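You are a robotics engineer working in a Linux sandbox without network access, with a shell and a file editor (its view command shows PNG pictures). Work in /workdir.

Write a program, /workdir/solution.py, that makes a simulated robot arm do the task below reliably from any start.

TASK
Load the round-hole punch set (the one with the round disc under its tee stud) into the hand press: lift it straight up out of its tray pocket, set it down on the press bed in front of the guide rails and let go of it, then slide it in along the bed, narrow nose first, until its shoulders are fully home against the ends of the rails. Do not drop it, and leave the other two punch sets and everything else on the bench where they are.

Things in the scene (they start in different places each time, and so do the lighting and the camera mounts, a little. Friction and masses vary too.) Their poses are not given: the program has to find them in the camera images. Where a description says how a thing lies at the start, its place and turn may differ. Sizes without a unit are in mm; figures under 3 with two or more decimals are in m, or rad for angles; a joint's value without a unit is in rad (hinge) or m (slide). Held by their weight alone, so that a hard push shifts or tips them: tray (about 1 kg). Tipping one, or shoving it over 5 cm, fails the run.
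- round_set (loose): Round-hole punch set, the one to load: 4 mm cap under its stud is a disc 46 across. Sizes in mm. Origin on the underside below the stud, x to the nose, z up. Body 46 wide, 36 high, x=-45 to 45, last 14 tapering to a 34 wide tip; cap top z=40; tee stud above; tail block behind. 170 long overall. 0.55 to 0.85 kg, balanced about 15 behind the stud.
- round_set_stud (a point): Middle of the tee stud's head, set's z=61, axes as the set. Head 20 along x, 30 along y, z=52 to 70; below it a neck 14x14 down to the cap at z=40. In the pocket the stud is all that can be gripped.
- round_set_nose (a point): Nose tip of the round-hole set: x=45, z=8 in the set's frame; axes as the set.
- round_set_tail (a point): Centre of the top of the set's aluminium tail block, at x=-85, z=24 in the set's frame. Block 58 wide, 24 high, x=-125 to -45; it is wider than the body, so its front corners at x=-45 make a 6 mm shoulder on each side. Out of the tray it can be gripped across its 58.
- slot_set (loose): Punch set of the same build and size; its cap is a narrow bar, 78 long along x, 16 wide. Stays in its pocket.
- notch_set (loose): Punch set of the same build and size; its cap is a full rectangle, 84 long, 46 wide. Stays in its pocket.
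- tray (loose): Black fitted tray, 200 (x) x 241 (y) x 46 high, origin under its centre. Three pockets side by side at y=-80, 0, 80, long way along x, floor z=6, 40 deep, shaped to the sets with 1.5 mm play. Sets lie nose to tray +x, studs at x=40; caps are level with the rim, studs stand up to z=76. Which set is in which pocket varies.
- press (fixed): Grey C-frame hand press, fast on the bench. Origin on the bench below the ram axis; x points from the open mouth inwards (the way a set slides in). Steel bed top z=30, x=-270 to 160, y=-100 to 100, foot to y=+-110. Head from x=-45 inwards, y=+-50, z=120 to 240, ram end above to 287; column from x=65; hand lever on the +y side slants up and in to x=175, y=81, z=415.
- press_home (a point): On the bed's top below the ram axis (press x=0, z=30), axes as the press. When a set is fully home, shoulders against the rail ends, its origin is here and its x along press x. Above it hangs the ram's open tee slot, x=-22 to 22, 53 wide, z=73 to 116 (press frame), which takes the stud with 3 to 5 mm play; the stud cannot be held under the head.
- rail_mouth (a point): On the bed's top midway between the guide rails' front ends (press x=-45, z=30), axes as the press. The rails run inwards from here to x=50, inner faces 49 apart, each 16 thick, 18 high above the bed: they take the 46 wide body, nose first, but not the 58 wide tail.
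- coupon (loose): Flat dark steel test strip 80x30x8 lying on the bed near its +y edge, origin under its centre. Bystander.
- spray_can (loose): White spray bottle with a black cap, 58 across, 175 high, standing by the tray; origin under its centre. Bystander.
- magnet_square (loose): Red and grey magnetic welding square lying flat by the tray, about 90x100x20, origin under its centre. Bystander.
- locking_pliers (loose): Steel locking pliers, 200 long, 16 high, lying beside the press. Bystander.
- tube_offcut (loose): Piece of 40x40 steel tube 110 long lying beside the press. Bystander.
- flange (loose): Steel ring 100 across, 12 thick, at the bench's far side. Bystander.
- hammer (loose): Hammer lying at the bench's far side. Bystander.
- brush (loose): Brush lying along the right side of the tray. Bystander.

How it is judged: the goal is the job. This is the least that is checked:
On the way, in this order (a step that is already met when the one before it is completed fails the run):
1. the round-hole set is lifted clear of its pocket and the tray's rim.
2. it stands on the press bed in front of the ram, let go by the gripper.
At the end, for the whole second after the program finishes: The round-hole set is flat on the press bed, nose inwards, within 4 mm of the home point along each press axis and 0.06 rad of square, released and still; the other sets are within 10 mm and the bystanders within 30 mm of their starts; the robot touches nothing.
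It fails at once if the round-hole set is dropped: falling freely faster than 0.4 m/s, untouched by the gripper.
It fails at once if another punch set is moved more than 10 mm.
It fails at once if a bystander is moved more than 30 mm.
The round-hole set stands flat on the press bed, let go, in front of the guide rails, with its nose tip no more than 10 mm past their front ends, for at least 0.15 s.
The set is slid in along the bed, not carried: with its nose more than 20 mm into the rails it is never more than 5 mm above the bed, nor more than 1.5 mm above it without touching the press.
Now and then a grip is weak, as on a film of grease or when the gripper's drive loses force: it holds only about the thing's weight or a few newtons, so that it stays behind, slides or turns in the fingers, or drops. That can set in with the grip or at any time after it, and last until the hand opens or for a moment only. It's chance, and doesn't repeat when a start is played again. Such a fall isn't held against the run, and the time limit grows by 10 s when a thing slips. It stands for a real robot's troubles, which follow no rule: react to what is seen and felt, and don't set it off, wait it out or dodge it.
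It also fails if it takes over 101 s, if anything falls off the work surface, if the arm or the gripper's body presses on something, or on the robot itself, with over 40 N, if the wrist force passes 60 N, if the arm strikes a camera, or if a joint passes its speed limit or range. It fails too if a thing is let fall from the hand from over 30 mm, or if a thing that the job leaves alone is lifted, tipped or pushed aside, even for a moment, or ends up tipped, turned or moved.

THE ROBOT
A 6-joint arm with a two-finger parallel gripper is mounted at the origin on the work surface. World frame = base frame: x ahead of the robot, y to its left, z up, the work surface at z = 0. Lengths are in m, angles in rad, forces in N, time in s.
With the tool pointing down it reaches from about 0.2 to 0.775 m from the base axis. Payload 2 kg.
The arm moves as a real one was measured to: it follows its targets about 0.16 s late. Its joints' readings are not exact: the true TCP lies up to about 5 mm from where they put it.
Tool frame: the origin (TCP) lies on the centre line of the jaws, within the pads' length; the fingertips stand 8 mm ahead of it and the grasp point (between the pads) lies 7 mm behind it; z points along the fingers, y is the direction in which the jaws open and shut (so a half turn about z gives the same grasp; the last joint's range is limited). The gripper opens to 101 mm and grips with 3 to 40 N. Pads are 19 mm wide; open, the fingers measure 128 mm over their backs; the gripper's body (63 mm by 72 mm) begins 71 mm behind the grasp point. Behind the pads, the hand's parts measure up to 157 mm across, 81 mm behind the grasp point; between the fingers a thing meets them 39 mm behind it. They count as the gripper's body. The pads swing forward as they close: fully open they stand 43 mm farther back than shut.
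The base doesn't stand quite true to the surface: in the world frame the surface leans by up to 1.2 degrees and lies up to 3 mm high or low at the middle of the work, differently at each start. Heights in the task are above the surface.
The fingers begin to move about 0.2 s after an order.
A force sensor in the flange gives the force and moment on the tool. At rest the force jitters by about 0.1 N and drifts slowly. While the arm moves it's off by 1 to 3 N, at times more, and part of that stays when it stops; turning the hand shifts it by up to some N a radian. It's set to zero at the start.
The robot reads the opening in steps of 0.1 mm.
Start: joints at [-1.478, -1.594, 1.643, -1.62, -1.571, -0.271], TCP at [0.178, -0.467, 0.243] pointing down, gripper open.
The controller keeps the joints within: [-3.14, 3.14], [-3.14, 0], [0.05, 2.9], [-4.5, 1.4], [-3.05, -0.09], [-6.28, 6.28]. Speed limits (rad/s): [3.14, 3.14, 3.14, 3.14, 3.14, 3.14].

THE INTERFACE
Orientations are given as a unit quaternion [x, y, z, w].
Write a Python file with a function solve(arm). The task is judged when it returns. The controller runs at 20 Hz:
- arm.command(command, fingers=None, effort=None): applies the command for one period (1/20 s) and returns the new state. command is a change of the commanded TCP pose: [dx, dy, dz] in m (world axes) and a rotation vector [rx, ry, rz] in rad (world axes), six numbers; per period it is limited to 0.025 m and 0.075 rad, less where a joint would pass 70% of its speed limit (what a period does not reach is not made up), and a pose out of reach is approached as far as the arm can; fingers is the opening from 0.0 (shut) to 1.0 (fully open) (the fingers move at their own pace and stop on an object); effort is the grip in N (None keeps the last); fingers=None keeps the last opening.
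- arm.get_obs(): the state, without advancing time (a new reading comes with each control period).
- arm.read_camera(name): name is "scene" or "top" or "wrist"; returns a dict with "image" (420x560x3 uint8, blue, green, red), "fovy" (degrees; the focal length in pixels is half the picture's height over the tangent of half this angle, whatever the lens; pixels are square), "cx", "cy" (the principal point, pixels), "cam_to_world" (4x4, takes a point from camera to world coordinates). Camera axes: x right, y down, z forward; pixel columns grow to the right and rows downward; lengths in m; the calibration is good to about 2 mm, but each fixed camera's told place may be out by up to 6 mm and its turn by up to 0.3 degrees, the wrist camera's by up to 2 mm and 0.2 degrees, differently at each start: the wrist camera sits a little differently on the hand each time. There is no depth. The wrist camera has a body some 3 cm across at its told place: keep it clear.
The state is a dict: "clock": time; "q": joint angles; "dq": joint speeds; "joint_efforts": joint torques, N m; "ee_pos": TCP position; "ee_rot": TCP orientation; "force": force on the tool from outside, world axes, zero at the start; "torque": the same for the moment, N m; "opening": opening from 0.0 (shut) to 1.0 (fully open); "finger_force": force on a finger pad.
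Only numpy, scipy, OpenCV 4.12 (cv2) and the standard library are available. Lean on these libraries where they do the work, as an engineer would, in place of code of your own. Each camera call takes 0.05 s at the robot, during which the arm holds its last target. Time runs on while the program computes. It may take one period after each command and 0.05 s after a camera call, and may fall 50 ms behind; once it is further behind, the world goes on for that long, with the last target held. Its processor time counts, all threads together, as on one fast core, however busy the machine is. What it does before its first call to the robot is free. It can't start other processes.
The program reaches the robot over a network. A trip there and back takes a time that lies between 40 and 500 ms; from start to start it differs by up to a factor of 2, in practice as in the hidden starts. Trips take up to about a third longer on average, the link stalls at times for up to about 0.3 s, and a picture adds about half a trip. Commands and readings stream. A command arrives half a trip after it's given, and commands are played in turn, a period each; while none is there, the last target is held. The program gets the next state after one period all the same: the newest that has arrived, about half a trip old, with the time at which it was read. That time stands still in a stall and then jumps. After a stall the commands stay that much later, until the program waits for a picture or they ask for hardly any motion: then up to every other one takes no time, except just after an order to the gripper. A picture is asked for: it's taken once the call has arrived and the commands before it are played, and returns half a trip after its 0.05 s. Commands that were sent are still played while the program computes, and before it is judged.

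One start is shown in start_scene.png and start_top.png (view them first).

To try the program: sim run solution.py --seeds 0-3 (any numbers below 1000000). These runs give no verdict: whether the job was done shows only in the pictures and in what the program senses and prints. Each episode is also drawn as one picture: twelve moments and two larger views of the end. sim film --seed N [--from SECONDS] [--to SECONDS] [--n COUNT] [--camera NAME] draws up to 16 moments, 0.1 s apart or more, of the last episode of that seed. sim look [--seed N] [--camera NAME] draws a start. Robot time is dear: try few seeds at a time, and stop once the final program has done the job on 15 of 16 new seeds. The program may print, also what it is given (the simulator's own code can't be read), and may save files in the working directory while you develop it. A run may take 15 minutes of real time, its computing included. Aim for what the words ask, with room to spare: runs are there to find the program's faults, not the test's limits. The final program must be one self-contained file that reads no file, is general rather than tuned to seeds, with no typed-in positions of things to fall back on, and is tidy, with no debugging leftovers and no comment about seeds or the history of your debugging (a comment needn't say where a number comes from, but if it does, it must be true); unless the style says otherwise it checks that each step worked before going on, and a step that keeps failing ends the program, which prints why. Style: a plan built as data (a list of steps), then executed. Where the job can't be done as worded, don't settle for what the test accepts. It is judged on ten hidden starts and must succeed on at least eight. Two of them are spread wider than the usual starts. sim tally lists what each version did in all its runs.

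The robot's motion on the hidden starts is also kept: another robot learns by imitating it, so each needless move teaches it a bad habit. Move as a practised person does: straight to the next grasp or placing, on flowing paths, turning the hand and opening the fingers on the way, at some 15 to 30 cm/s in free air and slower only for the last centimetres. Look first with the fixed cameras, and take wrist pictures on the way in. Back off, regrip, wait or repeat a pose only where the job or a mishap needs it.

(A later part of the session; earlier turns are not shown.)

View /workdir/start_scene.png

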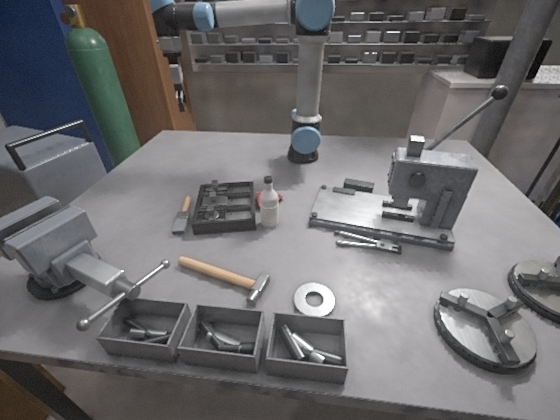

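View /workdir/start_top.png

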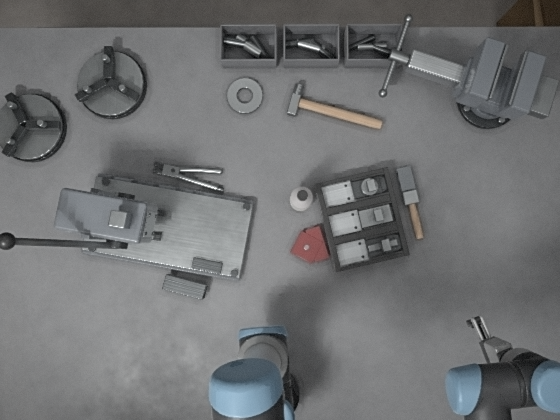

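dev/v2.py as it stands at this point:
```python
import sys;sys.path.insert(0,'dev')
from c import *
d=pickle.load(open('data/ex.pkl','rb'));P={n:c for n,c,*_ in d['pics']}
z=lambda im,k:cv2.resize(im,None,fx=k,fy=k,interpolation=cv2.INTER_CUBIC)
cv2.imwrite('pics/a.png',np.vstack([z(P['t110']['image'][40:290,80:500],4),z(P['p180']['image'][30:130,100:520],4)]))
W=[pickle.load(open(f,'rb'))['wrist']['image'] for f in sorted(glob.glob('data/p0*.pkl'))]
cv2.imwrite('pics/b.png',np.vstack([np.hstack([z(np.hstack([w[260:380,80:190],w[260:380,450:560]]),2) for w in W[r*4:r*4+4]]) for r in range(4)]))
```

```bash
cd /workdir; cat > solution.py <<'E'
"""Load the round-hole punch set into the hand press.

The fixed cameras give the tray, the press and the spray bottle roughly; wrist
pictures on the way in refine the set and the press by fitting edge models. The
set is carried by its stud, stood on the bed and pushed home with the fingertips.

Models and offsets in a thing's own frame are written in mm; all else is in m.
A hand pose is [x, y, z, yaw, pitch, roll], pointing down at zero pitch and roll.
"""
from collections import Counter, deque, namedtuple
from itertools import product

import cv2
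import numpy as np
from scipy.optimize import least_squares
from scipy.spatial.transform import Rotation

MM = 1e-3
DEG = np.pi / 180
PERIOD = 0.05
MAX_FAILURES = 4

# Hand
FULL_OPENING = 101.0
STUD_OPENING = 54.0
PUSH_OPENING = 26.0
GRIP_FORCE = 40.0
PAD_HALF_WIDTH = 8.8
FINGER_THICKNESS = 13.5
DOWN = np.diag([1.0, -1.0, -1.0, 1.0])

# Things
POCKETS = (-80, 0, 80)
STUD = (0, 0, 61)
STUD_WIDTH = 30.0
TAIL_END = -125
BED = 30
BOLT_X = -255
BOTTLE_RADIUS = 29 * MM

# Places for the TCP
GRIP_AT = (-2, 0, 50)           # set frame: pads over the whole stud head
HOVER_AT = (-2, 0, 115)         # set frame
SIGHT_AT = (-195, 0, 145)       # press frame: the bed's front bolts are in view
CARRY_HEIGHT = 0.18             # clears the other studs even if the tail sags
SEARCH_HEIGHT = 0.21
STAND_X = -108                  # press x of the set when it is let go
PUSH_HEIGHT = 9                 # fingertips above the bed

# Motion
SPEED = 0.26
TURN_RATE = 1.35
CREEP_SPEED = 0.007
CREEP_LEAD = 1.6 * MM           # the arm is stiff: this bounds the contact force


class StepFailed(Exception):
    """A step did not work; the plan goes on from the step named in `resume`."""

    def __init__(self, why, resume=None):
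        super().__init__(why)
        self.resume = resume


# ---------------------------------------------------------------- geometry

def frame(position=(0, 0, 0), yaw=0.0, pitch=0.0, roll=0.0):
    pose = np.eye(4)
    pose[:3, :3] = Rotation.from_euler("ZYX", [yaw, pitch, roll]).as_matrix()
    pose[:3, 3] = position
    return pose


def shifted(pose, offset_mm):
    return pose @ frame(np.multiply(offset_mm, MM))


def place(pose, points_mm):
    """Points given in mm in a frame, in m in that frame's parent."""
    return np.multiply(points_mm, MM) @ pose[:3, :3].T + pose[:3, 3]


def yaw_of(pose):
    return np.arctan2(pose[1, 0], pose[0, 0])


def tilt_of(pose):
    return np.arccos(np.clip(pose[2, 2], -1, 1))


def wrap(angle):
    return (angle + np.pi) % (2 * np.pi) - np.pi


def tool_frame(hand):
    return frame(hand[:3], *hand[3:]) @ DOWN


def read_tool_frame(state):
    pose = frame(state["ee_pos"])
    pose[:3, :3] = Rotation.from_quat(state["ee_rot"]).as_matrix()
    return pose


def fingertip_reach(opening):
    """How far the fingertips stand ahead of the TCP (mm); they swing on an arc."""
    link, offset = 55.0, 3.2
    return 8.0 - np.sqrt(link**2 - offset**2) + np.sqrt(link**2 - (offset + opening / 2) ** 2)


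def corners(box):
    return np.array(list(product(*box)), float)


# ------------------------------------------------------------- edge models
# A row is a point on an edge, the edge's direction, and a flag that is 1 if the
# left side, seen from the camera, is known to be the brighter one.

def line(start, end, signed=False, step=3.0):
    start, end = np.array(start, float), np.array(end, float)
    length = np.linalg.norm(end - start)
    count = max(int(length / step), 2)
    points = start + np.outer((np.arange(count) + 0.5) / count, end - start)
    return np.c_[points, np.tile((end - start) / length, (count, 1)), np.full(count, signed)]


def outline(points, z, signed=False, step=3.0):
    return np.vstack([line((*a, z), (*b, z), signed, step) for a, b in zip(points, points[1:])])


def disc(x, y, z, radius, bright, count):
    angle = np.linspace(0, 2 * np.pi, count, endpoint=False)
    cos, sin, turn = np.cos(angle), np.sin(angle), 1 if bright else -1
    return np.c_[x + radius * cos, y + radius * sin, np.full(count, z),
                 -turn * sin, turn * cos, np.zeros(count), np.ones(count)]


Model = namedtuple("Model", "edges boxes")

SET_BOXES = (((-125, -45), (-29, 29), (0, 24)),
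             ((-45, 45), (-23, 23), (0, 36)),
             ((-10, 10), (-15, 15), (52, 70)))
CAP_EDGES = disc(0, 0, 40, 22.9, True, 56)
SET = Model(np.vstack([
    CAP_EDGES,
    disc(-59.4, 18, 24.5, 3.8, False, 14),
    disc(-59.4, -18, 24.5, 3.8, False, 14),
    outline([(-10, -15), (10, -15), (10, 15), (-10, 15), (-10, -15)], 70),
    line((-45, -23, 24), (-45, 23, 24), signed=True),
    outline([(-45, 28.6), (-124.6, 28.6), (-124.6, -28.6), (-45, -28.6)], 24, step=4),
]), SET_BOXES)
FREE_SET = Model(np.vstack([
    SET.edges,
    outline([(-45, 23), (31, 23), (45, 17), (45, -17), (31, -23), (-45, -23)], 36, step=4),
]), SET_BOXES)
PRESS = Model(np.vstack([
    disc(BOLT_X, 90, 36, 10.5, False, 40),
    disc(BOLT_X, -90, 36, 10.5, False, 40),
    line((-270, 78, BED), (-270, -78, BED), step=5),
    line((-240, -100, BED), (-110, -100, BED), step=5),
    line((-240, 100, BED), (-110, 100, BED), step=5),
]), ())


def open_fingers_model():
    """Outline of the fully open fingers against the bench, in the tool frame."""
    x, y, z = PAD_HALF_WIDTH, FULL_OPENING / 2, fingertip_reach(FULL_OPENING)
    edges = []
    for side in (1, -1):
        for ends in (((x, y + 12, z), (x, y + 5, z)), ((x, y, z), (-x, y, z)),
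                     ((-x, y, z), (-x, y, z - 14))):
            start, end = np.multiply(ends, (1, side, 1))[::-side]
            edges.append(line(start, end, signed=True, step=1))
    return Model(np.vstack(edges), ())


def hand_boxes(opening):
    """The parts of the hand that hide the scene from the wrist camera."""
    inner, tip = opening / 2 - 1, fingertip_reach(opening) + 1
    outer = inner + FINGER_THICKNESS + 3
    return (((-10, 10), (inner, outer), (tip - 32, tip)),
            ((-10, 10), (-outer, -inner), (tip - 32, tip)),
            ((-15, 15), (-80, 80), (-90, tip - 32)))


# ------------------------------------------------------------------ vision

class View:
    """One picture with its calibration."""

    def __init__(self, shot, seat=np.eye(4)):
        self.pose = shot["cam_to_world"] @ seat
        grey = cv2.cvtColor(shot["image"], cv2.COLOR_BGR2GRAY).astype(np.float32)
        self.grey = np.log(grey + 15)
        self.focal = grey.shape[0] / 2 / np.tan(shot["fovy"] * DEG / 2)
        self.centre = np.array([shot["cx"], shot["cy"]])
        self.clear = np.pad(np.ones(np.subtract(grey.shape, 4), np.float32), 2)

    def project(self, points):
        local = (points - self.pose[:3, 3]) @ self.pose[:3, :3]
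        return self.focal * local[..., :2] / local[..., 2:] + self.centre

    def hide(self, pose, boxes):
        for box in boxes:
            hull = cv2.convexHull(np.int32(np.round(self.project(place(pose, corners(box))))))
            cv2.fillConvexPoly(self.clear, hull, 0)
            cv2.polylines(self.clear, [hull], True, 0, 5)

    def gradient(self, blur):
        smooth = cv2.GaussianBlur(self.grey, (0, 0), blur)
        return np.dstack([cv2.Sobel(smooth, -1, *order, scale=blur / 8) * self.clear
                          for order in ((1, 0), (0, 1))])

    def brightness(self, points):
        return sample(cv2.GaussianBlur(self.grey, (0, 0), 0.7), self.project(points))

    def edges(self, model, pose):
        """The model's edges that it does not hide itself, and their normals in the picture."""
        points = model.edges[:, :3]
        ray = place(np.linalg.inv(pose), self.pose[:3, 3] / MM) / MM - points
        seen = np.ones(len(points), bool)
        for box in model.boxes:
            low, high = np.transpose(box) + np.array([[0.6], [-0.6]])
            near, far = np.sort([(low - points) / (ray + 1e-9), (high - points) / (ray + 1e-9)], 0)
            seen &= np.maximum(near.max(1), 0) > far.min(1)
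        edges = model.edges[seen]
        along = (self.project(place(pose, edges[:, :3] + edges[:, 3:6]))
                 - self.project(place(pose, edges[:, :3])))
        along /= np.linalg.norm(along, axis=1, keepdims=True) + 1e-9
        return edges[:, :3], np.c_[along[:, 1], -along[:, 0]], edges[:, 6] > 0


def sample(image, pixels, border=cv2.BORDER_REPLICATE):
    pixels = np.asarray(pixels, np.float32)
    values = cv2.remap(image, pixels.reshape(-1, *pixels.shape[-2:]), None, cv2.INTER_LINEAR,
                       borderMode=border)
    return values.reshape(pixels.shape[:-1] + image.shape[2:])


def edge_scores(view, gradient, model, pose, shifts):
    """How well the model's edges match the picture, for each world shift of the pose."""
    points, normals, signed = view.edges(model, pose)
    slope = sample(gradient, view.project(place(pose, points) + shifts[:, None]))
    across = slope[..., 0] * normals[:, 0] + slope[..., 1] * normals[:, 1]
    match = across / np.sqrt(slope[..., 0] ** 2 + slope[..., 1] ** 2 + 0.04**2)
    return np.where(signed, match, match**2).mean(1)


def square_of_shifts(reach, step):
    axis = np.arange(-round(reach / step), round(reach / step) + 1) * step
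    return np.array(list(product(axis, axis, [0.0])))


def search(view, model, poses, reach, step, blur=2.0):
    """Each pose slid to its best place within reach, the best match first."""
    gradient, shifts = view.gradient(blur), square_of_shifts(reach, step)
    found = []
    for pose in poses:
        scores = edge_scores(view, gradient, model, pose, shifts)
        found.append((scores.max(), frame(shifts[scores.argmax()]) @ pose))
    return [pose for _, pose in sorted(found, key=lambda item: -item[0])]


def match_edges(view, gradient, model, pose, reach):
    """For each edge point in view, the picture's best edge within reach along its normal."""
    points, normals, signed = view.edges(model, pose)
    pixels = view.project(place(pose, points))
    seen = sample(view.clear, pixels) > 0.99
    points, normals, signed, pixels = points[seen], normals[seen], signed[seen], pixels[seen]
    if len(points) == 0:
        return points, normals, pixels, np.zeros(0, bool)
    offsets = np.arange(-reach, reach + 0.01, 0.25)
    slope = sample(gradient, pixels[:, None] + normals[:, None] * offsets[:, None])
    across = np.einsum("nkc,nc->nk", slope, normals)
    across = cv2.GaussianBlur(np.where(signed[:, None], across, abs(across)), (7, 1), 0)
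    best = across.argmax(1)
    found = (across.max(1) > 0.012) & (best > 0) & (best < len(offsets) - 1)
    return points, normals, pixels + normals * offsets[best, None], found


def support(view, model, pose):
    """The share of the model's edges in view that lie on an edge in the picture."""
    points, _, pixels, found = match_edges(view, view.gradient(0.8), model, pose, 2.5)
    miss = np.linalg.norm(view.project(place(pose, points)) - pixels, axis=1)
    return np.sum(found & (miss < 1.3)) / max(len(points), len(model.edges) / 3)


def fit(view, model, pose, slack_mm, slack_deg, pivot=(0, 0, 0), reaches=(5, 3, 2, 2)):
    """Refine a pose on the picture's edges; the slacks say how far x, y, z and
    yaw, pitch, roll about the pivot are expected to be out."""
    gradient = view.gradient(0.8)
    slack = np.r_[np.multiply(slack_mm, MM), np.multiply(slack_deg, DEG)]
    at_pivot, back = shifted(pose, pivot), frame(np.multiply(pivot, -MM))

    def moved(change):
        change = change * slack
        return at_pivot @ frame(change[:3], *change[3:]) @ back

    def residuals(change, points, normals, pixels, scale):
        miss = np.sum((view.project(place(moved(change), points)) - pixels) * normals, axis=1)
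        return np.r_[miss / (1 + (miss / scale) ** 2) ** 0.35, change]

    change = np.zeros(6)
    for reach in reaches:
        *matches, found = match_edges(view, gradient, model, moved(change), reach)
        matches = [column[found] for column in matches]
        change = least_squares(residuals, change, args=(*matches, reach / 4), method="lm",
                               xtol=1e-3, ftol=1e-3).x
    return moved(change)


def turned(pose, degrees, pivot=(0, 0, 0), pitch=0.0):
    return shifted(shifted(pose, pivot) @ frame(yaw=degrees * DEG, pitch=pitch * DEG),
                   np.negative(pivot))


class BenchMap:
    """Finds the tray and the press, at any turn, in the top picture redrawn as a map."""

    CELL = 4 * MM
    XS = np.arange(0.0, 1.0, CELL)
    YS = np.arange(-0.75, 0.85, CELL)
    BED_MIDDLE = -55

    def __init__(self):
        self.trays = {a: self.tray_template(a) for a in np.arange(0, 360, 4) * DEG}
        self.presses = {a: self.press_template(a) for a in np.arange(0, 360, 2) * DEG}

    def grid(self, cells, yaw):
        x, y = np.meshgrid(*[np.arange(-cells, cells + 1) * self.CELL / MM] * 2)
        return np.cos(yaw) * x + np.sin(yaw) * y, np.cos(yaw) * y - np.sin(yaw) * x

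    def tray_template(self, yaw):
        x, y = self.grid(42, yaw)
        shade = -np.float32((abs(x) < 100) & (abs(y) < 120))
        for pocket in POCKETS:
            shade[(abs(x + 45) < 40) & (abs(y - pocket) < 29)] = 0.3
            shade[(abs(x - 40) < 45) & (abs(y - pocket) < 23)] = -0.3
        return shade

    def press_template(self, yaw):
        x, y = self.grid(60, yaw)
        x += self.BED_MIDDLE
        rim = (np.exp(-((x + 270) / 3) ** 2) * (abs(y) < 100)
               - np.exp(-((abs(y) - 102) / 3) ** 2) * (abs(x - self.BED_MIDDLE) < 215))
        bolts_and_rail_ends = ((BOLT_X, 90), (133, 90), (-34, 32))
        spots = sum(np.exp(-((x - a) ** 2 + (abs(y) - b) ** 2) / 50) for a, b in bolts_and_rail_ends)
        return np.float32(rim / abs(rim).sum()), np.float32(spots / spots.sum())

    def redraw(self, view, height):
        x, y = np.meshgrid(self.XS, self.YS)
        return view.brightness(np.dstack([x, y, np.full_like(x, height * MM)]))

    def best(self, responses):
        peaks = []
        for yaw, response in responses:
            _, score, _, (column, row) = cv2.minMaxLoc(response)
            margin = (len(self.XS) - response.shape[1]) // 2
            peaks.append((score, self.XS[column + margin], self.YS[row + margin], yaw))
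        score, x, y, yaw = max(peaks)
        return frame((x, y, 0), yaw), score

    def find_tray(self, view):
        image = self.redraw(view, 40)
        return self.best((yaw, cv2.matchTemplate(image, shade, cv2.TM_CCOEFF_NORMED))
                         for yaw, shade in self.trays.items())

    def find_press(self, view):
        image = self.redraw(view, BED)
        gx, gy = (cv2.Sobel(image, -1, *order, scale=1 / 8) for order in ((1, 0), (0, 1)))
        power = gx**2 + gy**2 + 0.03**2
        straight = cv2.GaussianBlur((gx**2 - gy**2) / power, (0, 0), 1)
        slanted = cv2.GaussianBlur(2 * gx * gy / power, (0, 0), 1)
        dark = 4 * np.clip(cv2.GaussianBlur(image, (0, 0), 4) - cv2.GaussianBlur(image, (0, 0), 1.2),
                           -0.2, 0.2)

        def response(yaw, rim, spots):
            lines = cv2.addWeighted(straight, np.cos(2 * yaw), slanted, np.sin(2 * yaw), 0)
            return (cv2.matchTemplate(lines, rim, cv2.TM_CCORR)
                    + cv2.matchTemplate(dark, spots, cv2.TM_CCORR))

        middle, score = self.best((yaw, response(yaw, *parts)) for yaw, parts in self.presses.items())
        return shifted(middle, (-self.BED_MIDDLE, 0, 0)), score


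def sets_by_roundness(view, tray):
    """The three sets, the likeliest first: only the disc leaves the dark body bare
    behind the stud."""
    patch = np.array(list(product((-35, -32, -29), (-3, 0, 3), (40,))))
    sets = [shifted(tray, (40, pocket, 6)) for pocket in POCKETS]
    return sorted(sets, key=lambda pose: view.brightness(place(pose, patch)).mean())


def find_bottle(top, scene, tray):
    """The bottle's place near the tray, from its white body and black cap in both views."""
    shifts = square_of_shifts(0.3, 5 * MM)
    near = frame(tray[:3, 3])
    from_above = Model(np.vstack([disc(0, 0, 172, 12, False, 16), disc(0, 0, 110, 29, True, 16)]), ())
    sight = near[:2, 3] - scene.pose[:2, 3]
    left = np.r_[-sight[1], sight[0], 0] / np.linalg.norm(sight)
    up = np.array([0, 0, 1])
    from_aside = Model(np.vstack([
        line(29 * left + 110 * up, 29 * left + 15 * up, True, 8),
        line(-29 * left + 15 * up, -29 * left + 110 * up, True, 8),
        line(12 * left + 160 * up, 12 * left + 175 * up, True, 4),
        line(-12 * left + 175 * up, -12 * left + 160 * up, True, 4)]), ())
    scores = (edge_scores(top, top.gradient(1.3), from_above, near, shifts)
              + edge_scores(scene, scene.gradient(2.0), from_aside, near, shifts) / 2)
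    return (near[:3, 3] + shifts[scores.argmax()])[:2], scores.max()


def find_camera_seat(shot, tool):
    """The shift of the wrist camera from its told place, from where it sees the open fingers."""
    view, model = View(shot), open_fingers_model()
    seen = search(view, model, [tool], 3 * MM, 0.5 * MM, blur=1.5)[0]
    seen = fit(view, model, seen, (2, 2, 2), (0.01, 0.01, 0.01))
    if support(view, model, seen) < 0.5:
        return np.eye(4)
    return frame((tool[:3, 3] - seen[:3, 3]) @ view.pose[:3, :3])


# ------------------------------------------------------------------ motion

Leg = namedtuple("Leg", "offset start seconds")


def ease(time, seconds):
    """Progress from 0 to 1: a smooth start, a steady middle and a smooth stop."""
    ramp = min(0.6, seconds / 2)

    def run_up(t):
        t = np.clip(t, 0, None)
        return np.where(t < ramp, t / 2 - ramp / (2 * np.pi) * np.sin(np.pi * t / ramp), t - ramp / 2)

    return (run_up(time) - run_up(time - seconds + ramp)) / (seconds - ramp)


def duration(distance, angle=0.0, speed=SPEED):
    steady = max(distance / speed, angle / TURN_RATE)
    return max(steady + min(0.6, max(steady, 0.3)), 0.4)


def straight(change, start=0.0, speed=SPEED, seconds=None):
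    change = np.pad(change, (0, 6 - len(change)))
    seconds = seconds or duration(np.linalg.norm(change[:3]), np.linalg.norm(change[3:]), speed)
    return Leg(lambda progress: progress * change, start, seconds)


def end_of(leg):
    return leg.start + leg.seconds


class Robot:
    """The arm, with its commanded pose and its latest readings."""

    def __init__(self, arm):
        self.arm = arm
        self.state = arm.get_obs()
        self.recent = deque([self.state], maxlen=20)
        tool = read_tool_frame(self.state)
        self.hand = np.r_[tool[:3, 3], Rotation.from_matrix((tool @ DOWN)[:3, :3]).as_euler("ZYX")]
        self.fingers = FULL_OPENING
        self.seat = np.eye(4)
        self.camera_on_tool = None

    @property
    def opening(self):
        return self.state["opening"] * FULL_OPENING

    def force(self, count=3):
        return np.mean([state["force"] for state in list(self.recent)[-count:]], axis=0)

    def send(self, hand):
        turn = Rotation.from_matrix(tool_frame(hand)[:3, :3] @ tool_frame(self.hand)[:3, :3].T)
        self.state = self.arm.command(np.r_[hand[:3] - self.hand[:3], turn.as_rotvec()],
                                      self.fingers / FULL_OPENING, GRIP_FORCE)
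        self.recent.append(self.state)
        self.hand = hand

    def wait(self, seconds, until=lambda: False):
        for _ in range(round(seconds / PERIOD)):
            self.send(self.hand)
            if until():
                return True
        return False

    def glide(self, *legs, stop=lambda: False, fingers_at=None):
        """Play overlapping legs as one flowing motion. False if `stop` cut it short."""
        origin = self.hand
        for time in np.arange(PERIOD, max(map(end_of, legs)) + PERIOD, PERIOD):
            if fingers_at and time >= fingers_at[0]:
                self.fingers = fingers_at[1]
            before = self.hand
            self.send(origin + sum(leg.offset(ease(time - leg.start, leg.seconds)) for leg in legs))
            if stop():
                self.brake(self.hand - before)
                return False
        return True

    def brake(self, step):
        if np.linalg.norm(step[:3]) > 5 * MM or np.linalg.norm(step[3:]) > 0.02:
            for share in (0.75, 0.5, 0.25):
                self.send(self.hand + share * step)

    def creep(self, direction, distance, limit):
        """Feel along a direction until the force against it is `limit`; ease off there."""
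        origin, gone = self.hand, 0.0
        along = np.pad(direction, (0, 3))
        for _ in range(round((3 * distance / CREEP_SPEED + 2) / PERIOD)):
            reached = (self.state["ee_pos"] - origin[:3]) @ direction
            if -self.force(2) @ direction > limit:
                self.send(origin + reached * along)
                return True
            if reached > distance:
                break
            gone += np.clip(reached + CREEP_LEAD - gone, 0, CREEP_SPEED * PERIOD)
            self.send(origin + gone * along)
        return False

    def last_joint_at(self, hand):
        """Where the last joint would stand at a hand pose reached without unwinding."""
        swing = np.arctan2(hand[1], hand[0]) - np.arctan2(self.hand[1], self.hand[0])
        return self.state["q"][5] + swing - (hand[3] - self.hand[3])

    def ways_to(self, hand):
        """The hand pose with each winding of its yaw that the wrist allows, nearest first."""
        nearest = self.hand[3] + wrap(hand[3] - self.hand[3])
        ways = [np.r_[hand[:3], nearest + 2 * np.pi * n, hand[4:]] for n in (0, 1, -1)]
        ways = [way for way in ways if abs(self.last_joint_at(way)) < 5.7]
        return sorted(ways, key=lambda way: abs(way[3] - self.hand[3]))

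    def change_to(self, hand):
        return self.ways_to(hand)[0] - self.hand

    def calibrate_camera(self):
        shot, tool = self.arm.read_camera("wrist"), read_tool_frame(self.state)
        self.camera_on_tool = np.linalg.inv(tool) @ shot["cam_to_world"]
        self.seat = find_camera_seat(shot, tool)

    def look(self):
        """A wrist picture with the hand blanked out, and the tool frame when it was taken."""
        shot = self.arm.read_camera("wrist")
        self.state = self.arm.get_obs()
        view, tool = View(shot, self.seat), shot["cam_to_world"] @ np.linalg.inv(self.camera_on_tool)
        view.hide(tool, hand_boxes(self.opening))
        return view, tool


def hand_over(thing, offset_mm):
    """The hand pose at a point of a set or of the press, with the camera on the tail's side."""
    angles = Rotation.from_matrix((thing @ frame(yaw=np.pi))[:3, :3]).as_euler("ZYX")
    if tilt_of(thing) < 3 * DEG:
        angles[1:] = 0
    return np.r_[place(thing, offset_mm), angles]


def plan_swing(robot, goal, bottle, start):
    """The shortest level sweep to the goal that keeps the held set off the bottle."""
    progress = np.linspace(0, 1, 41)[:, None]
    origin = robot.hand
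    options = []
    for way, bulge in product(robot.ways_to(goal)[:2], np.arange(-0.2, 0.201, 0.01)):
        change = (way - origin) * (1, 1, 0, 1, 1, 1)
        aside = np.r_[-change[1], change[0], 0, 0, 0, 0] / (np.linalg.norm(change[:2]) + 1e-9)

        def offset(s, change=change, aside=bulge * aside):
            return s * change + 4 * s * (1 - s) * aside

        path = origin + offset(progress)
        to_bottle = (complex(*bottle) - path[:, 0] - 1j * path[:, 1]) * np.exp(-1j * path[:, 3])
        beyond_set = np.maximum([abs(to_bottle.real - 0.04) - 0.085, abs(to_bottle.imag) - 0.03], 0)
        gap = np.minimum(np.hypot(*beyond_set), abs(to_bottle) - 0.08) - BOTTLE_RADIUS
        radius = np.hypot(path[:, 0], path[:, 1])
        trouble = (max(min(0.04, gap[0]) - gap.min(), 0)
                   + max(0.28 - radius.min(), 0) + max(radius.max() - 0.72, 0))
        strides = np.linalg.norm(np.diff(path[:, :2], axis=0), axis=1)
        leg = Leg(offset, start, duration(strides.max() * len(strides), np.linalg.norm(change[3:])))
        options.append((100 * trouble + strides.sum() + 0.1 * leg.seconds, leg))
    return min(options, key=lambda option: option[0])[1]


# --------------------------------------------------------------- the steps

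class Job:
    """What is known about the scene, and the steps that act on it."""

    def __init__(self, arm):
        self.map = BenchMap()
        self.robot = Robot(arm)
        self.candidates = []        # sets in the tray that may be the round one
        self.press = self.bottle = self.set = self.held = self.bench_point = None
        self.empty_force = np.zeros(3)
        self.lost_at = None

    def survey(self):
        top, scene = (View(self.robot.arm.read_camera(name)) for name in ("top", "scene"))
        self.robot.calibrate_camera()
        tray, tray_score = self.map.find_tray(top)
        self.press, press_score = self.map.find_press(top)
        self.bottle, bottle_score = find_bottle(top, scene, tray)
        for name, seen in (("tray", tray_score > 0.35), ("press", press_score > 0.6),
                           ("spray bottle", bottle_score > 0.4)):
            if not seen:
                raise StepFailed(f"the {name} is not to be seen")
        self.candidates = sets_by_roundness(top, tray)
        self.set = self.candidates[0]

    def approach(self):
        """Go above the stud and measure the set from there."""
        robot = self.robot
        robot.fingers = STUD_OPENING
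        robot.glide(straight(robot.change_to(hand_over(self.set, HOVER_AT))))
        view, _ = robot.look()
        guesses = [shifted(turned(self.set, yaw), (0, 0, z))
                   for yaw, z in product((-4, 0, 4), (-5, 5))]
        pose = search(view, SET, guesses, 22 * MM, 2 * MM)[0]
        pose = fit(view, SET, pose, (5, 5, 6), (3, 1.5, 1.5), STUD)
        if not is_round_set(view, pose):
            if not self.candidates:
                self.lost_at = self.set
                raise StepFailed("the set is not where it was", "find the set again")
            self.candidates.append(self.candidates.pop(0))
            self.set = self.candidates[0]
            raise StepFailed("the set under the hand shows no round cap")
        if self.candidates:
            self.candidates, self.bench_point = [], place(pose, (0, 0, -6))
        self.set = pose

    def grip(self):
        robot = self.robot
        change = robot.change_to(hand_over(self.set, GRIP_AT))
        descent = np.pad(self.set[:3, 2] * (change[:3] @ self.set[:3, 2]), (0, 3))
        across = straight(change - descent)
        before = robot.force()[2]
        if not robot.glide(across, straight(descent, max(across.seconds - 0.6, 0), speed=0.13),
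                           stop=lambda: robot.force(2)[2] - before > 12):
            raise StepFailed("the fingers met something on the way down", "approach the stud")
        robot.fingers = 0.0
        robot.wait(0.3)
        self.empty_force = robot.force(2)
        firm = robot.wait(1.5, until=lambda: robot.state["finger_force"] > 0.7 * GRIP_FORCE)
        if not firm or abs(robot.opening - STUD_WIDTH) > 5:
            why = f"poor grip ({robot.opening:.0f} mm, {robot.state['finger_force']:.0f} N)"
            self.open_hand()
            raise StepFailed(why, "approach the stud")
        self.held = np.linalg.inv(tool_frame(robot.hand)) @ self.set

    def open_hand(self):
        self.robot.fingers = STUD_OPENING
        return self.robot.wait(2.0, until=lambda: self.robot.opening > STUD_WIDTH + 10)

    def hand_is_empty(self):
        return self.robot.opening < STUD_WIDTH - 8

    def check_held(self):
        if self.hand_is_empty():
            holding = [state for state in self.robot.recent
                       if state["opening"] * FULL_OPENING > STUD_WIDTH - 2] or self.robot.recent
            self.lost_at = read_tool_frame(holding[-1]) @ self.held
            raise StepFailed("the set slipped out of the fingers", "find the set again")

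    def carry(self):
        """Lift the set straight up, then swing it round to the front of the bed."""
        robot = self.robot
        goal = hand_over(self.press, SIGHT_AT)
        height = max(CARRY_HEIGHT, robot.hand[2] + 0.06)
        lift = straight((0, 0, height - robot.hand[2]), speed=0.17)
        swing = plan_swing(robot, goal, self.bottle, start=lift.seconds - 0.4)
        sink = straight((0, 0, goal[2] - height), max(end_of(swing) - 1.0, lift.seconds), seconds=1.0)
        robot.glide(lift, swing, sink, stop=self.hand_is_empty)
        self.check_held()

    def sight_press(self):
        """Measure how the set hangs in the hand, and the press beyond it."""
        view, tool = self.robot.look()
        self.check_held()
        guesses = [frame((0, 0, -drop * MM)) @ turned(tool @ self.held, 0, STUD, pitch)
                   for pitch, drop in product(range(-30, 11, 5), (0, 6, 12))]
        pose = search(view, FREE_SET, guesses, 6 * MM, 1.5 * MM)[0]
        pose = fit(view, FREE_SET, pose, (3, 1, 4), (1, 4, 0.5), STUD)
        if support(view, FREE_SET, pose) < 0.4:
            raise StepFailed("the set cannot be made out in the hand")
        self.held = np.linalg.inv(tool) @ pose
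        view.hide(pose, SET_BOXES)
        self.press = measure_press(view, self.press, self.bench_point)

    def set_down(self):
        robot = self.robot
        stud = place(self.press, np.add(STUD, (STAND_X, 0, BED + 4)))
        skew = wrap(yaw_of(tool_frame(robot.hand) @ self.held) - robot.hand[3])
        goal = np.r_[0, 0, 0, yaw_of(self.press) - skew, 0, 0]
        goal[:3] = stud - place(tool_frame(goal) @ self.held, STUD)
        change = robot.change_to(goal)
        descent = change * (0, 0, 1, 0, 0, 0)
        hanging = robot.force(1)[2]
        robot.glide(straight(change - descent, seconds=1.0), straight(descent, 0.2, seconds=1.2),
                    stop=lambda: self.hand_is_empty() or robot.force(2)[2] > hanging + 18)
        self.check_held()
        touched = robot.creep(np.array([0, 0, -1.0]), 20 * MM, hanging + 11)
        self.check_held()
        if not touched:
            raise StepFailed("the set did not meet the bed", "carry it to the press")

    def let_go(self):
        """Open the hand and see that the set stands flat and in line with the rails."""
        robot = self.robot
        if not self.open_hand():
            raise StepFailed("the hand does not open")
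        view, tool = robot.look()
        stud = place(tool @ self.held, STUD)
        flat = shifted(frame(stud, yaw_of(self.press)), np.negative(STUD))
        pose = search(view, FREE_SET, [turned(flat, yaw) for yaw in (-3, 0, 3)], 12 * MM, 2 * MM)[0]
        self.set = self.lost_at = fit(view, FREE_SET, pose, (3, 3, 3), (2, 1, 1), STUD)
        if not is_round_set(view, self.set):
            raise StepFailed("the set does not stand where it was put", "find the set again")
        on_press = np.linalg.inv(self.press) @ self.set
        if abs(place(on_press, (45, 0, 0))[1]) > 4 * MM or abs(yaw_of(on_press)) > 3 * DEG:
            raise StepFailed("the set stands out of line with the rails", "approach the stud")
        self.press = frame((0, 0, on_press[2, 3] - BED * MM)) @ self.press

    def pusher_at(self, set_x):
        """The hand pose that has the fingertips on the tail of a set at this press x."""
        return hand_over(self.press, (set_x + TAIL_END - PAD_HALF_WIDTH, 0,
                                      BED + PUSH_HEIGHT + fingertip_reach(PUSH_OPENING)))

    def get_behind(self):
        """Draw back over the tail and drop the fingertips behind it."""
        robot = self.robot
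        set_x = (np.linalg.inv(self.press) @ self.set)[0, 3] / MM
        change = robot.change_to(self.pusher_at(set_x - 12))
        hop = 10 * MM
        back = straight(change * (1, 1, 0, 1, 1, 1), 0.1)
        down = straight((0, 0, change[2] - hop), end_of(back) - 0.4, seconds=0.8)
        if not robot.glide(straight((0, 0, hop)), back, down, fingers_at=(0.5, PUSH_OPENING),
                           stop=lambda before=robot.force(1): robot.force(2)[2] - before[2] > 12):
            self.lost_at = self.set
            raise StepFailed("the fingers met something behind the set", "find the set again")

    def slide_home(self):
        robot = self.robot
        inwards = self.press[:3, 0]
        free = -robot.force() @ inwards
        if robot.glide(straight(robot.change_to(self.pusher_at(-3)), speed=0.065),
                       stop=lambda: -robot.force(2) @ inwards > free + 16):
            robot.creep(inwards, 10 * MM, free + 13)
        pushing = -robot.force(1) @ inwards - free
        short = (self.pusher_at(0)[:3] - robot.state["ee_pos"]) @ inwards
        if pushing < 10 or abs(short) > 3 * MM:
            robot.glide(straight(-8 * MM * inwards))
            robot.wait(0.4)
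            raise StepFailed(f"the set stopped {short / MM:.1f} mm short of home at {pushing:.0f} N")

    def withdraw(self):
        robot = self.robot
        robot.glide(straight(-0.04 * self.press[:3, 0], seconds=0.8),
                    straight((0, 0, 0.06), 0.2, seconds=0.8))
        if not robot.wait(1.5, lambda: np.linalg.norm(robot.state["ee_pos"] - robot.hand[:3]) < 0.01):
            raise StepFailed("the hand did not come away")

    def find_again(self):
        """After a slip: look down on the place where the set was lost and find it there."""
        robot = self.robot
        robot.fingers = STUD_OPENING
        below = frame((*self.lost_at[:2, 3], 0), yaw_of(self.lost_at))
        change = robot.change_to(hand_over(below, (-20, 0, SEARCH_HEIGHT / MM)))
        rise = change * (0, 0, 1, 0, 0, 0)
        robot.glide(straight(rise), straight(change - rise, 0.4 if rise[2] > 0.05 else 0))
        view, _ = robot.look()
        guesses = [shifted(turned(below, yaw), (0, 0, z))
                   for yaw, z in product(range(-48, 49, 6), (3, 30, 55))]
        poses = search(view, FREE_SET, guesses, 80 * MM, 4 * MM, blur=3.0)[:8]
        poses = [fit(view, FREE_SET, pose, (10, 10, 15), (5, 10, 10), STUD, (8, 6, 4, 3, 2))
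                 for pose in poses]
        poses = [pose for pose in poses if is_round_set(view, pose)]
        if not poses:
            raise StepFailed("the set is not to be seen upright near where it was lost")
        self.set = max(poses, key=lambda pose: support(view, FREE_SET, pose))
        return "approach the stud"


def is_round_set(view, pose):
    return (support(view, SET, pose) > 0.45
            and support(view, Model(CAP_EDGES, SET_BOXES), pose) > 0.55)


def measure_press(view, rough, bench_point):
    """The press from its front bolts and bed edges. One picture shows the bed's slope
    poorly, so that comes from the bench's rise between the tray and the press."""
    front = (BOLT_X, 0, BED)
    level = frame(place(rough, front), yaw_of(rough)) @ frame(np.multiply(front, -MM))
    guesses = [shifted(turned(level, yaw, front), (0, 0, z))
               for yaw, z in product((-2, 0, 2), (-6, 0, 6))]
    pose = search(view, PRESS, guesses, 24 * MM, 2 * MM)[0]
    pose = fit(view, PRESS, pose, (5, 5, 5), (2, 0.01, 0.3), front)
    if support(view, PRESS, pose) < 0.35:
        raise StepFailed("the press bed cannot be made out")
    run = place(pose, (BOLT_X, 0, 0)) - bench_point
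    slope = run[2] * (run[:2] @ pose[:2, 0]) / (run[:2] @ run[:2])
    return turned(pose, 0, front, pitch=-np.clip(slope / DEG, -1.2, 1.2))


Step = namedtuple("Step", "name action")

PLAN = [
    Step("survey the bench", Job.survey),
    Step("approach the stud", Job.approach),
    Step("grip the stud", Job.grip),
    Step("carry it to the press", Job.carry),
    Step("sight the press", Job.sight_press),
    Step("set it down", Job.set_down),
    Step("let go", Job.let_go),
    Step("get behind the tail", Job.get_behind),
    Step("slide it home", Job.slide_home),
    Step("withdraw", Job.withdraw),
]
RECOVERY = [Step("find the set again", Job.find_again)]


def execute(job, plan, recovery):
    """Run the plan. A step checks its own result; it may name the step to go on with."""
    steps = plan + recovery
    index_of = {step.name: index for index, step in enumerate(steps)}
    failures = Counter()
    index = 0
    while True:
        step = steps[index]
        try:
            following = step.action(job)
        except StepFailed as failure:
            failures[step.name] += 1
            print(f"{step.name}: {failure}")
            if failures[step.name] >= MAX_FAILURES:
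                print(f"Giving up: '{step.name}' failed {MAX_FAILURES} times.")
                return
            index = index_of[failure.resume or step.name]
            continue
        if step is plan[-1]:
            print("The round-hole set is home.")
            return
        index = index_of[following] if following else index + 1


def solve(arm):
    execute(Job(arm), PLAN, RECOVERY)
E
cat > dev/t1.py <<'E'
import sys;sys.path.insert(0,'.')
from solution import *
import pickle,glob,time
cv2.setNumThreads(1)
np.set_printoptions(precision=2,suppress=True,linewidth=200)
M=BenchMap();ims=[];S=[]
for f in sorted(glob.glob('data/p0*.pkl')):
    d=pickle.load(open(f,'rb'));top,sc=View(d['top']),View(d['scene']);t0=time.time()
    t,ts=M.find_tray(top);p,ps=M.find_press(top);t1=time.time();b,bs=find_bottle(top,sc,t);ss=sets_by_roundness(top,t)
    patch = np.array(list(product((-35, -32, -29), (-3, 0, 3), (40,))))
    seat=find_camera_seat(d['wrist'],read_tool_frame(d['obs']));S.append(seat[:3,3]*1e3)
    print(f[-7:-4],np.array([ts,ps,bs,yaw_of(p)]),'bottle',place(np.linalg.inv(t),np.r_[b,0]*1e3)*1e3,np.array([top.brightness(place(s,patch)).mean() for s in ss]),S[-1],np.array([t1-t0,time.time()-t1]))
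    im=d['top']['image'].copy()
    for q,c in((np.r_[b,.175],(0,255,0)),(place(ss[0],(-85,0,24)),(0,0,255)),(place(p,(-255,90,36)),(255,255,0)),(place(p,(-45,0,30)),(255,255,0))):cv2.circle(im,tuple(np.int32(np.round(top.project(q)))),3,c,-1)
    ims.append(im[80:320,110:490])
print(np.mean(S,0),np.std(S,0))
cv2.imwrite('pics/a.png',np.vstack([np.hstack(ims[r*4:r*4+4]) for r in range(6)]))
E
python3 dev/t1.py
```

View /workdir/pics/a.png

```text
000 [0.67 1.25 1.11 1.29] bottle [-142.15   97.56    0.  ] [4.49 5.07 5.08] [-1.   -0.82  1.69] [0.35 0.11]
001 [0.64 1.22 0.91 1.47] bottle [-142.73   73.84    0.  ] [4.59 5.12 5.14] [ 0.82 -0.38  1.19] [0.34 0.08]
002 [0.63 1.16 1.1  1.5 ] bottle [-159.96   75.58    0.  ] [4.25 4.84 4.94] [-0.89 -1.56  0.68] [0.34 0.07]
003 [0.66 1.19 1.22 1.29] bottle [-147.12   85.19    0.  ] [4.2  4.89 4.96] [-0.6  -0.11  2.12] [0.34 0.08]
004 [0.73 1.22 0.8  1.68] bottle [-153.55   99.74    0.  ] [4.39 4.98 5.02] [-0.44  1.14  0.06] [0.35 0.07]
005 [0.65 1.26 1.14 1.57] bottle [-150.6   105.45    0.  ] [4.22 4.89 4.99] [-0.94  1.82  0.74] [0.35 0.07]
006 [0.67 1.29 1.11 1.64] bottle [-146.28  100.26    0.  ] [4.48 4.98 5.16] [-1.02 -0.1   2.66] [0.33 0.07]
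007 [0.66 1.23 0.9  1.4 ] bottle [-150.32   86.2     0.  ] [4.41 5.01 5.02] [0.06 0.01 1.87] [0.33 0.07]
008 [0.62 1.26 1.09 1.82] bottle [-150.43   99.34    0.  ] [4.36 5.14 5.22] [ 0.13 -0.16  1.76] [0.34 0.07]
009 [0.65 1.3  0.86 1.47] bottle [-152.85   89.64    0.  ] [4.34 5.01 5.08] [-1.3   0.28  1.19] [0.33 0.06]
010 [0.68 1.23 0.89 1.75] bottle [-154.3    86.56    0.  ] [4.5  4.99 5.07] [ 0.75 -0.43  0.01] [0.33 0.06]
011 [0.64 1.23 1.04 1.4 ] bottle [-144.57   79.69    0.  ] [4.29 4.99 5.17] [-1.08 -0.86  0.56] [0.32 0.06]
012 [0.56 1.32 0.83 1.68] bottle [-144.67  105.46    0.  ] [4.52 5.1  5.25] [-0.34  0.18  2.46] [0.32 0.07]
013 [0.68 1.24 1.1  1.71] bottle [-157.59   94.69    0.  ] [4.32 4.95 4.97] [-1.64 -0.59  2.06] [0.33 0.07]
014 [0.6  1.29 0.83 1.61] bottle [-146.54  111.24    0.  ] [4.32 5.02 5.24] [-1.   -1.05  1.34] [0.34 0.07]
015 [0.57 1.21 0.95 1.78] bottle [-141.51  110.      0.  ] [4.58 5.23 5.35] [1.28 0.04 2.62] [0.32 0.06]
016 [0.6  1.24 0.86 1.82] bottle [-144.19   80.37    0.  ] [4.56 4.7  5.18] [-0.29 -0.93  1.41] [0.31 0.07]
017 [0.65 1.27 1.06 1.4 ] bottle [-139.74   85.86    0.  ] [4.27 4.9  4.97] [-0.06  1.14  2.67] [0.33 0.07]
018 [0.65 1.25 1.02 1.36] bottle [-147.93   85.84    0.  ] [4.32 5.04 5.08] [-0.71 -1.03  2.47] [0.34 0.07]
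019 [0.55 1.21 0.85 1.33] bottle [-135.89   96.09    0.  ] [4.75 4.92 5.29] [ 0.52 -0.71  0.9 ] [0.33 0.07]
020 [0.57 1.19 1.37 1.54] bottle [-152.46   75.37    0.  ] [4.47 4.88 5.16] [-0.52  0.16  2.2 ] [0.33 0.06]
021 [0.66 1.16 0.94 1.54] bottle [-152.66  110.89    0.  ] [4.26 4.88 4.94] [-0.62  0.37  2.01] [0.33 0.07]
022 [0.62 1.25 1.21 1.4 ] bottle [-150.34   97.59    0.  ] [4.4  5.08 5.11] [-0.84 -0.52  0.42] [0.34 0.07]
023 [0.67 1.21 0.79 1.29] bottle [-147.76  114.97    0.  ] [4.67 5.1  5.15] [-0.76 -1.05  2.72] [0.33 0.07]
[-0.44 -0.21  1.57] [0.71 0.78 0.84]
```

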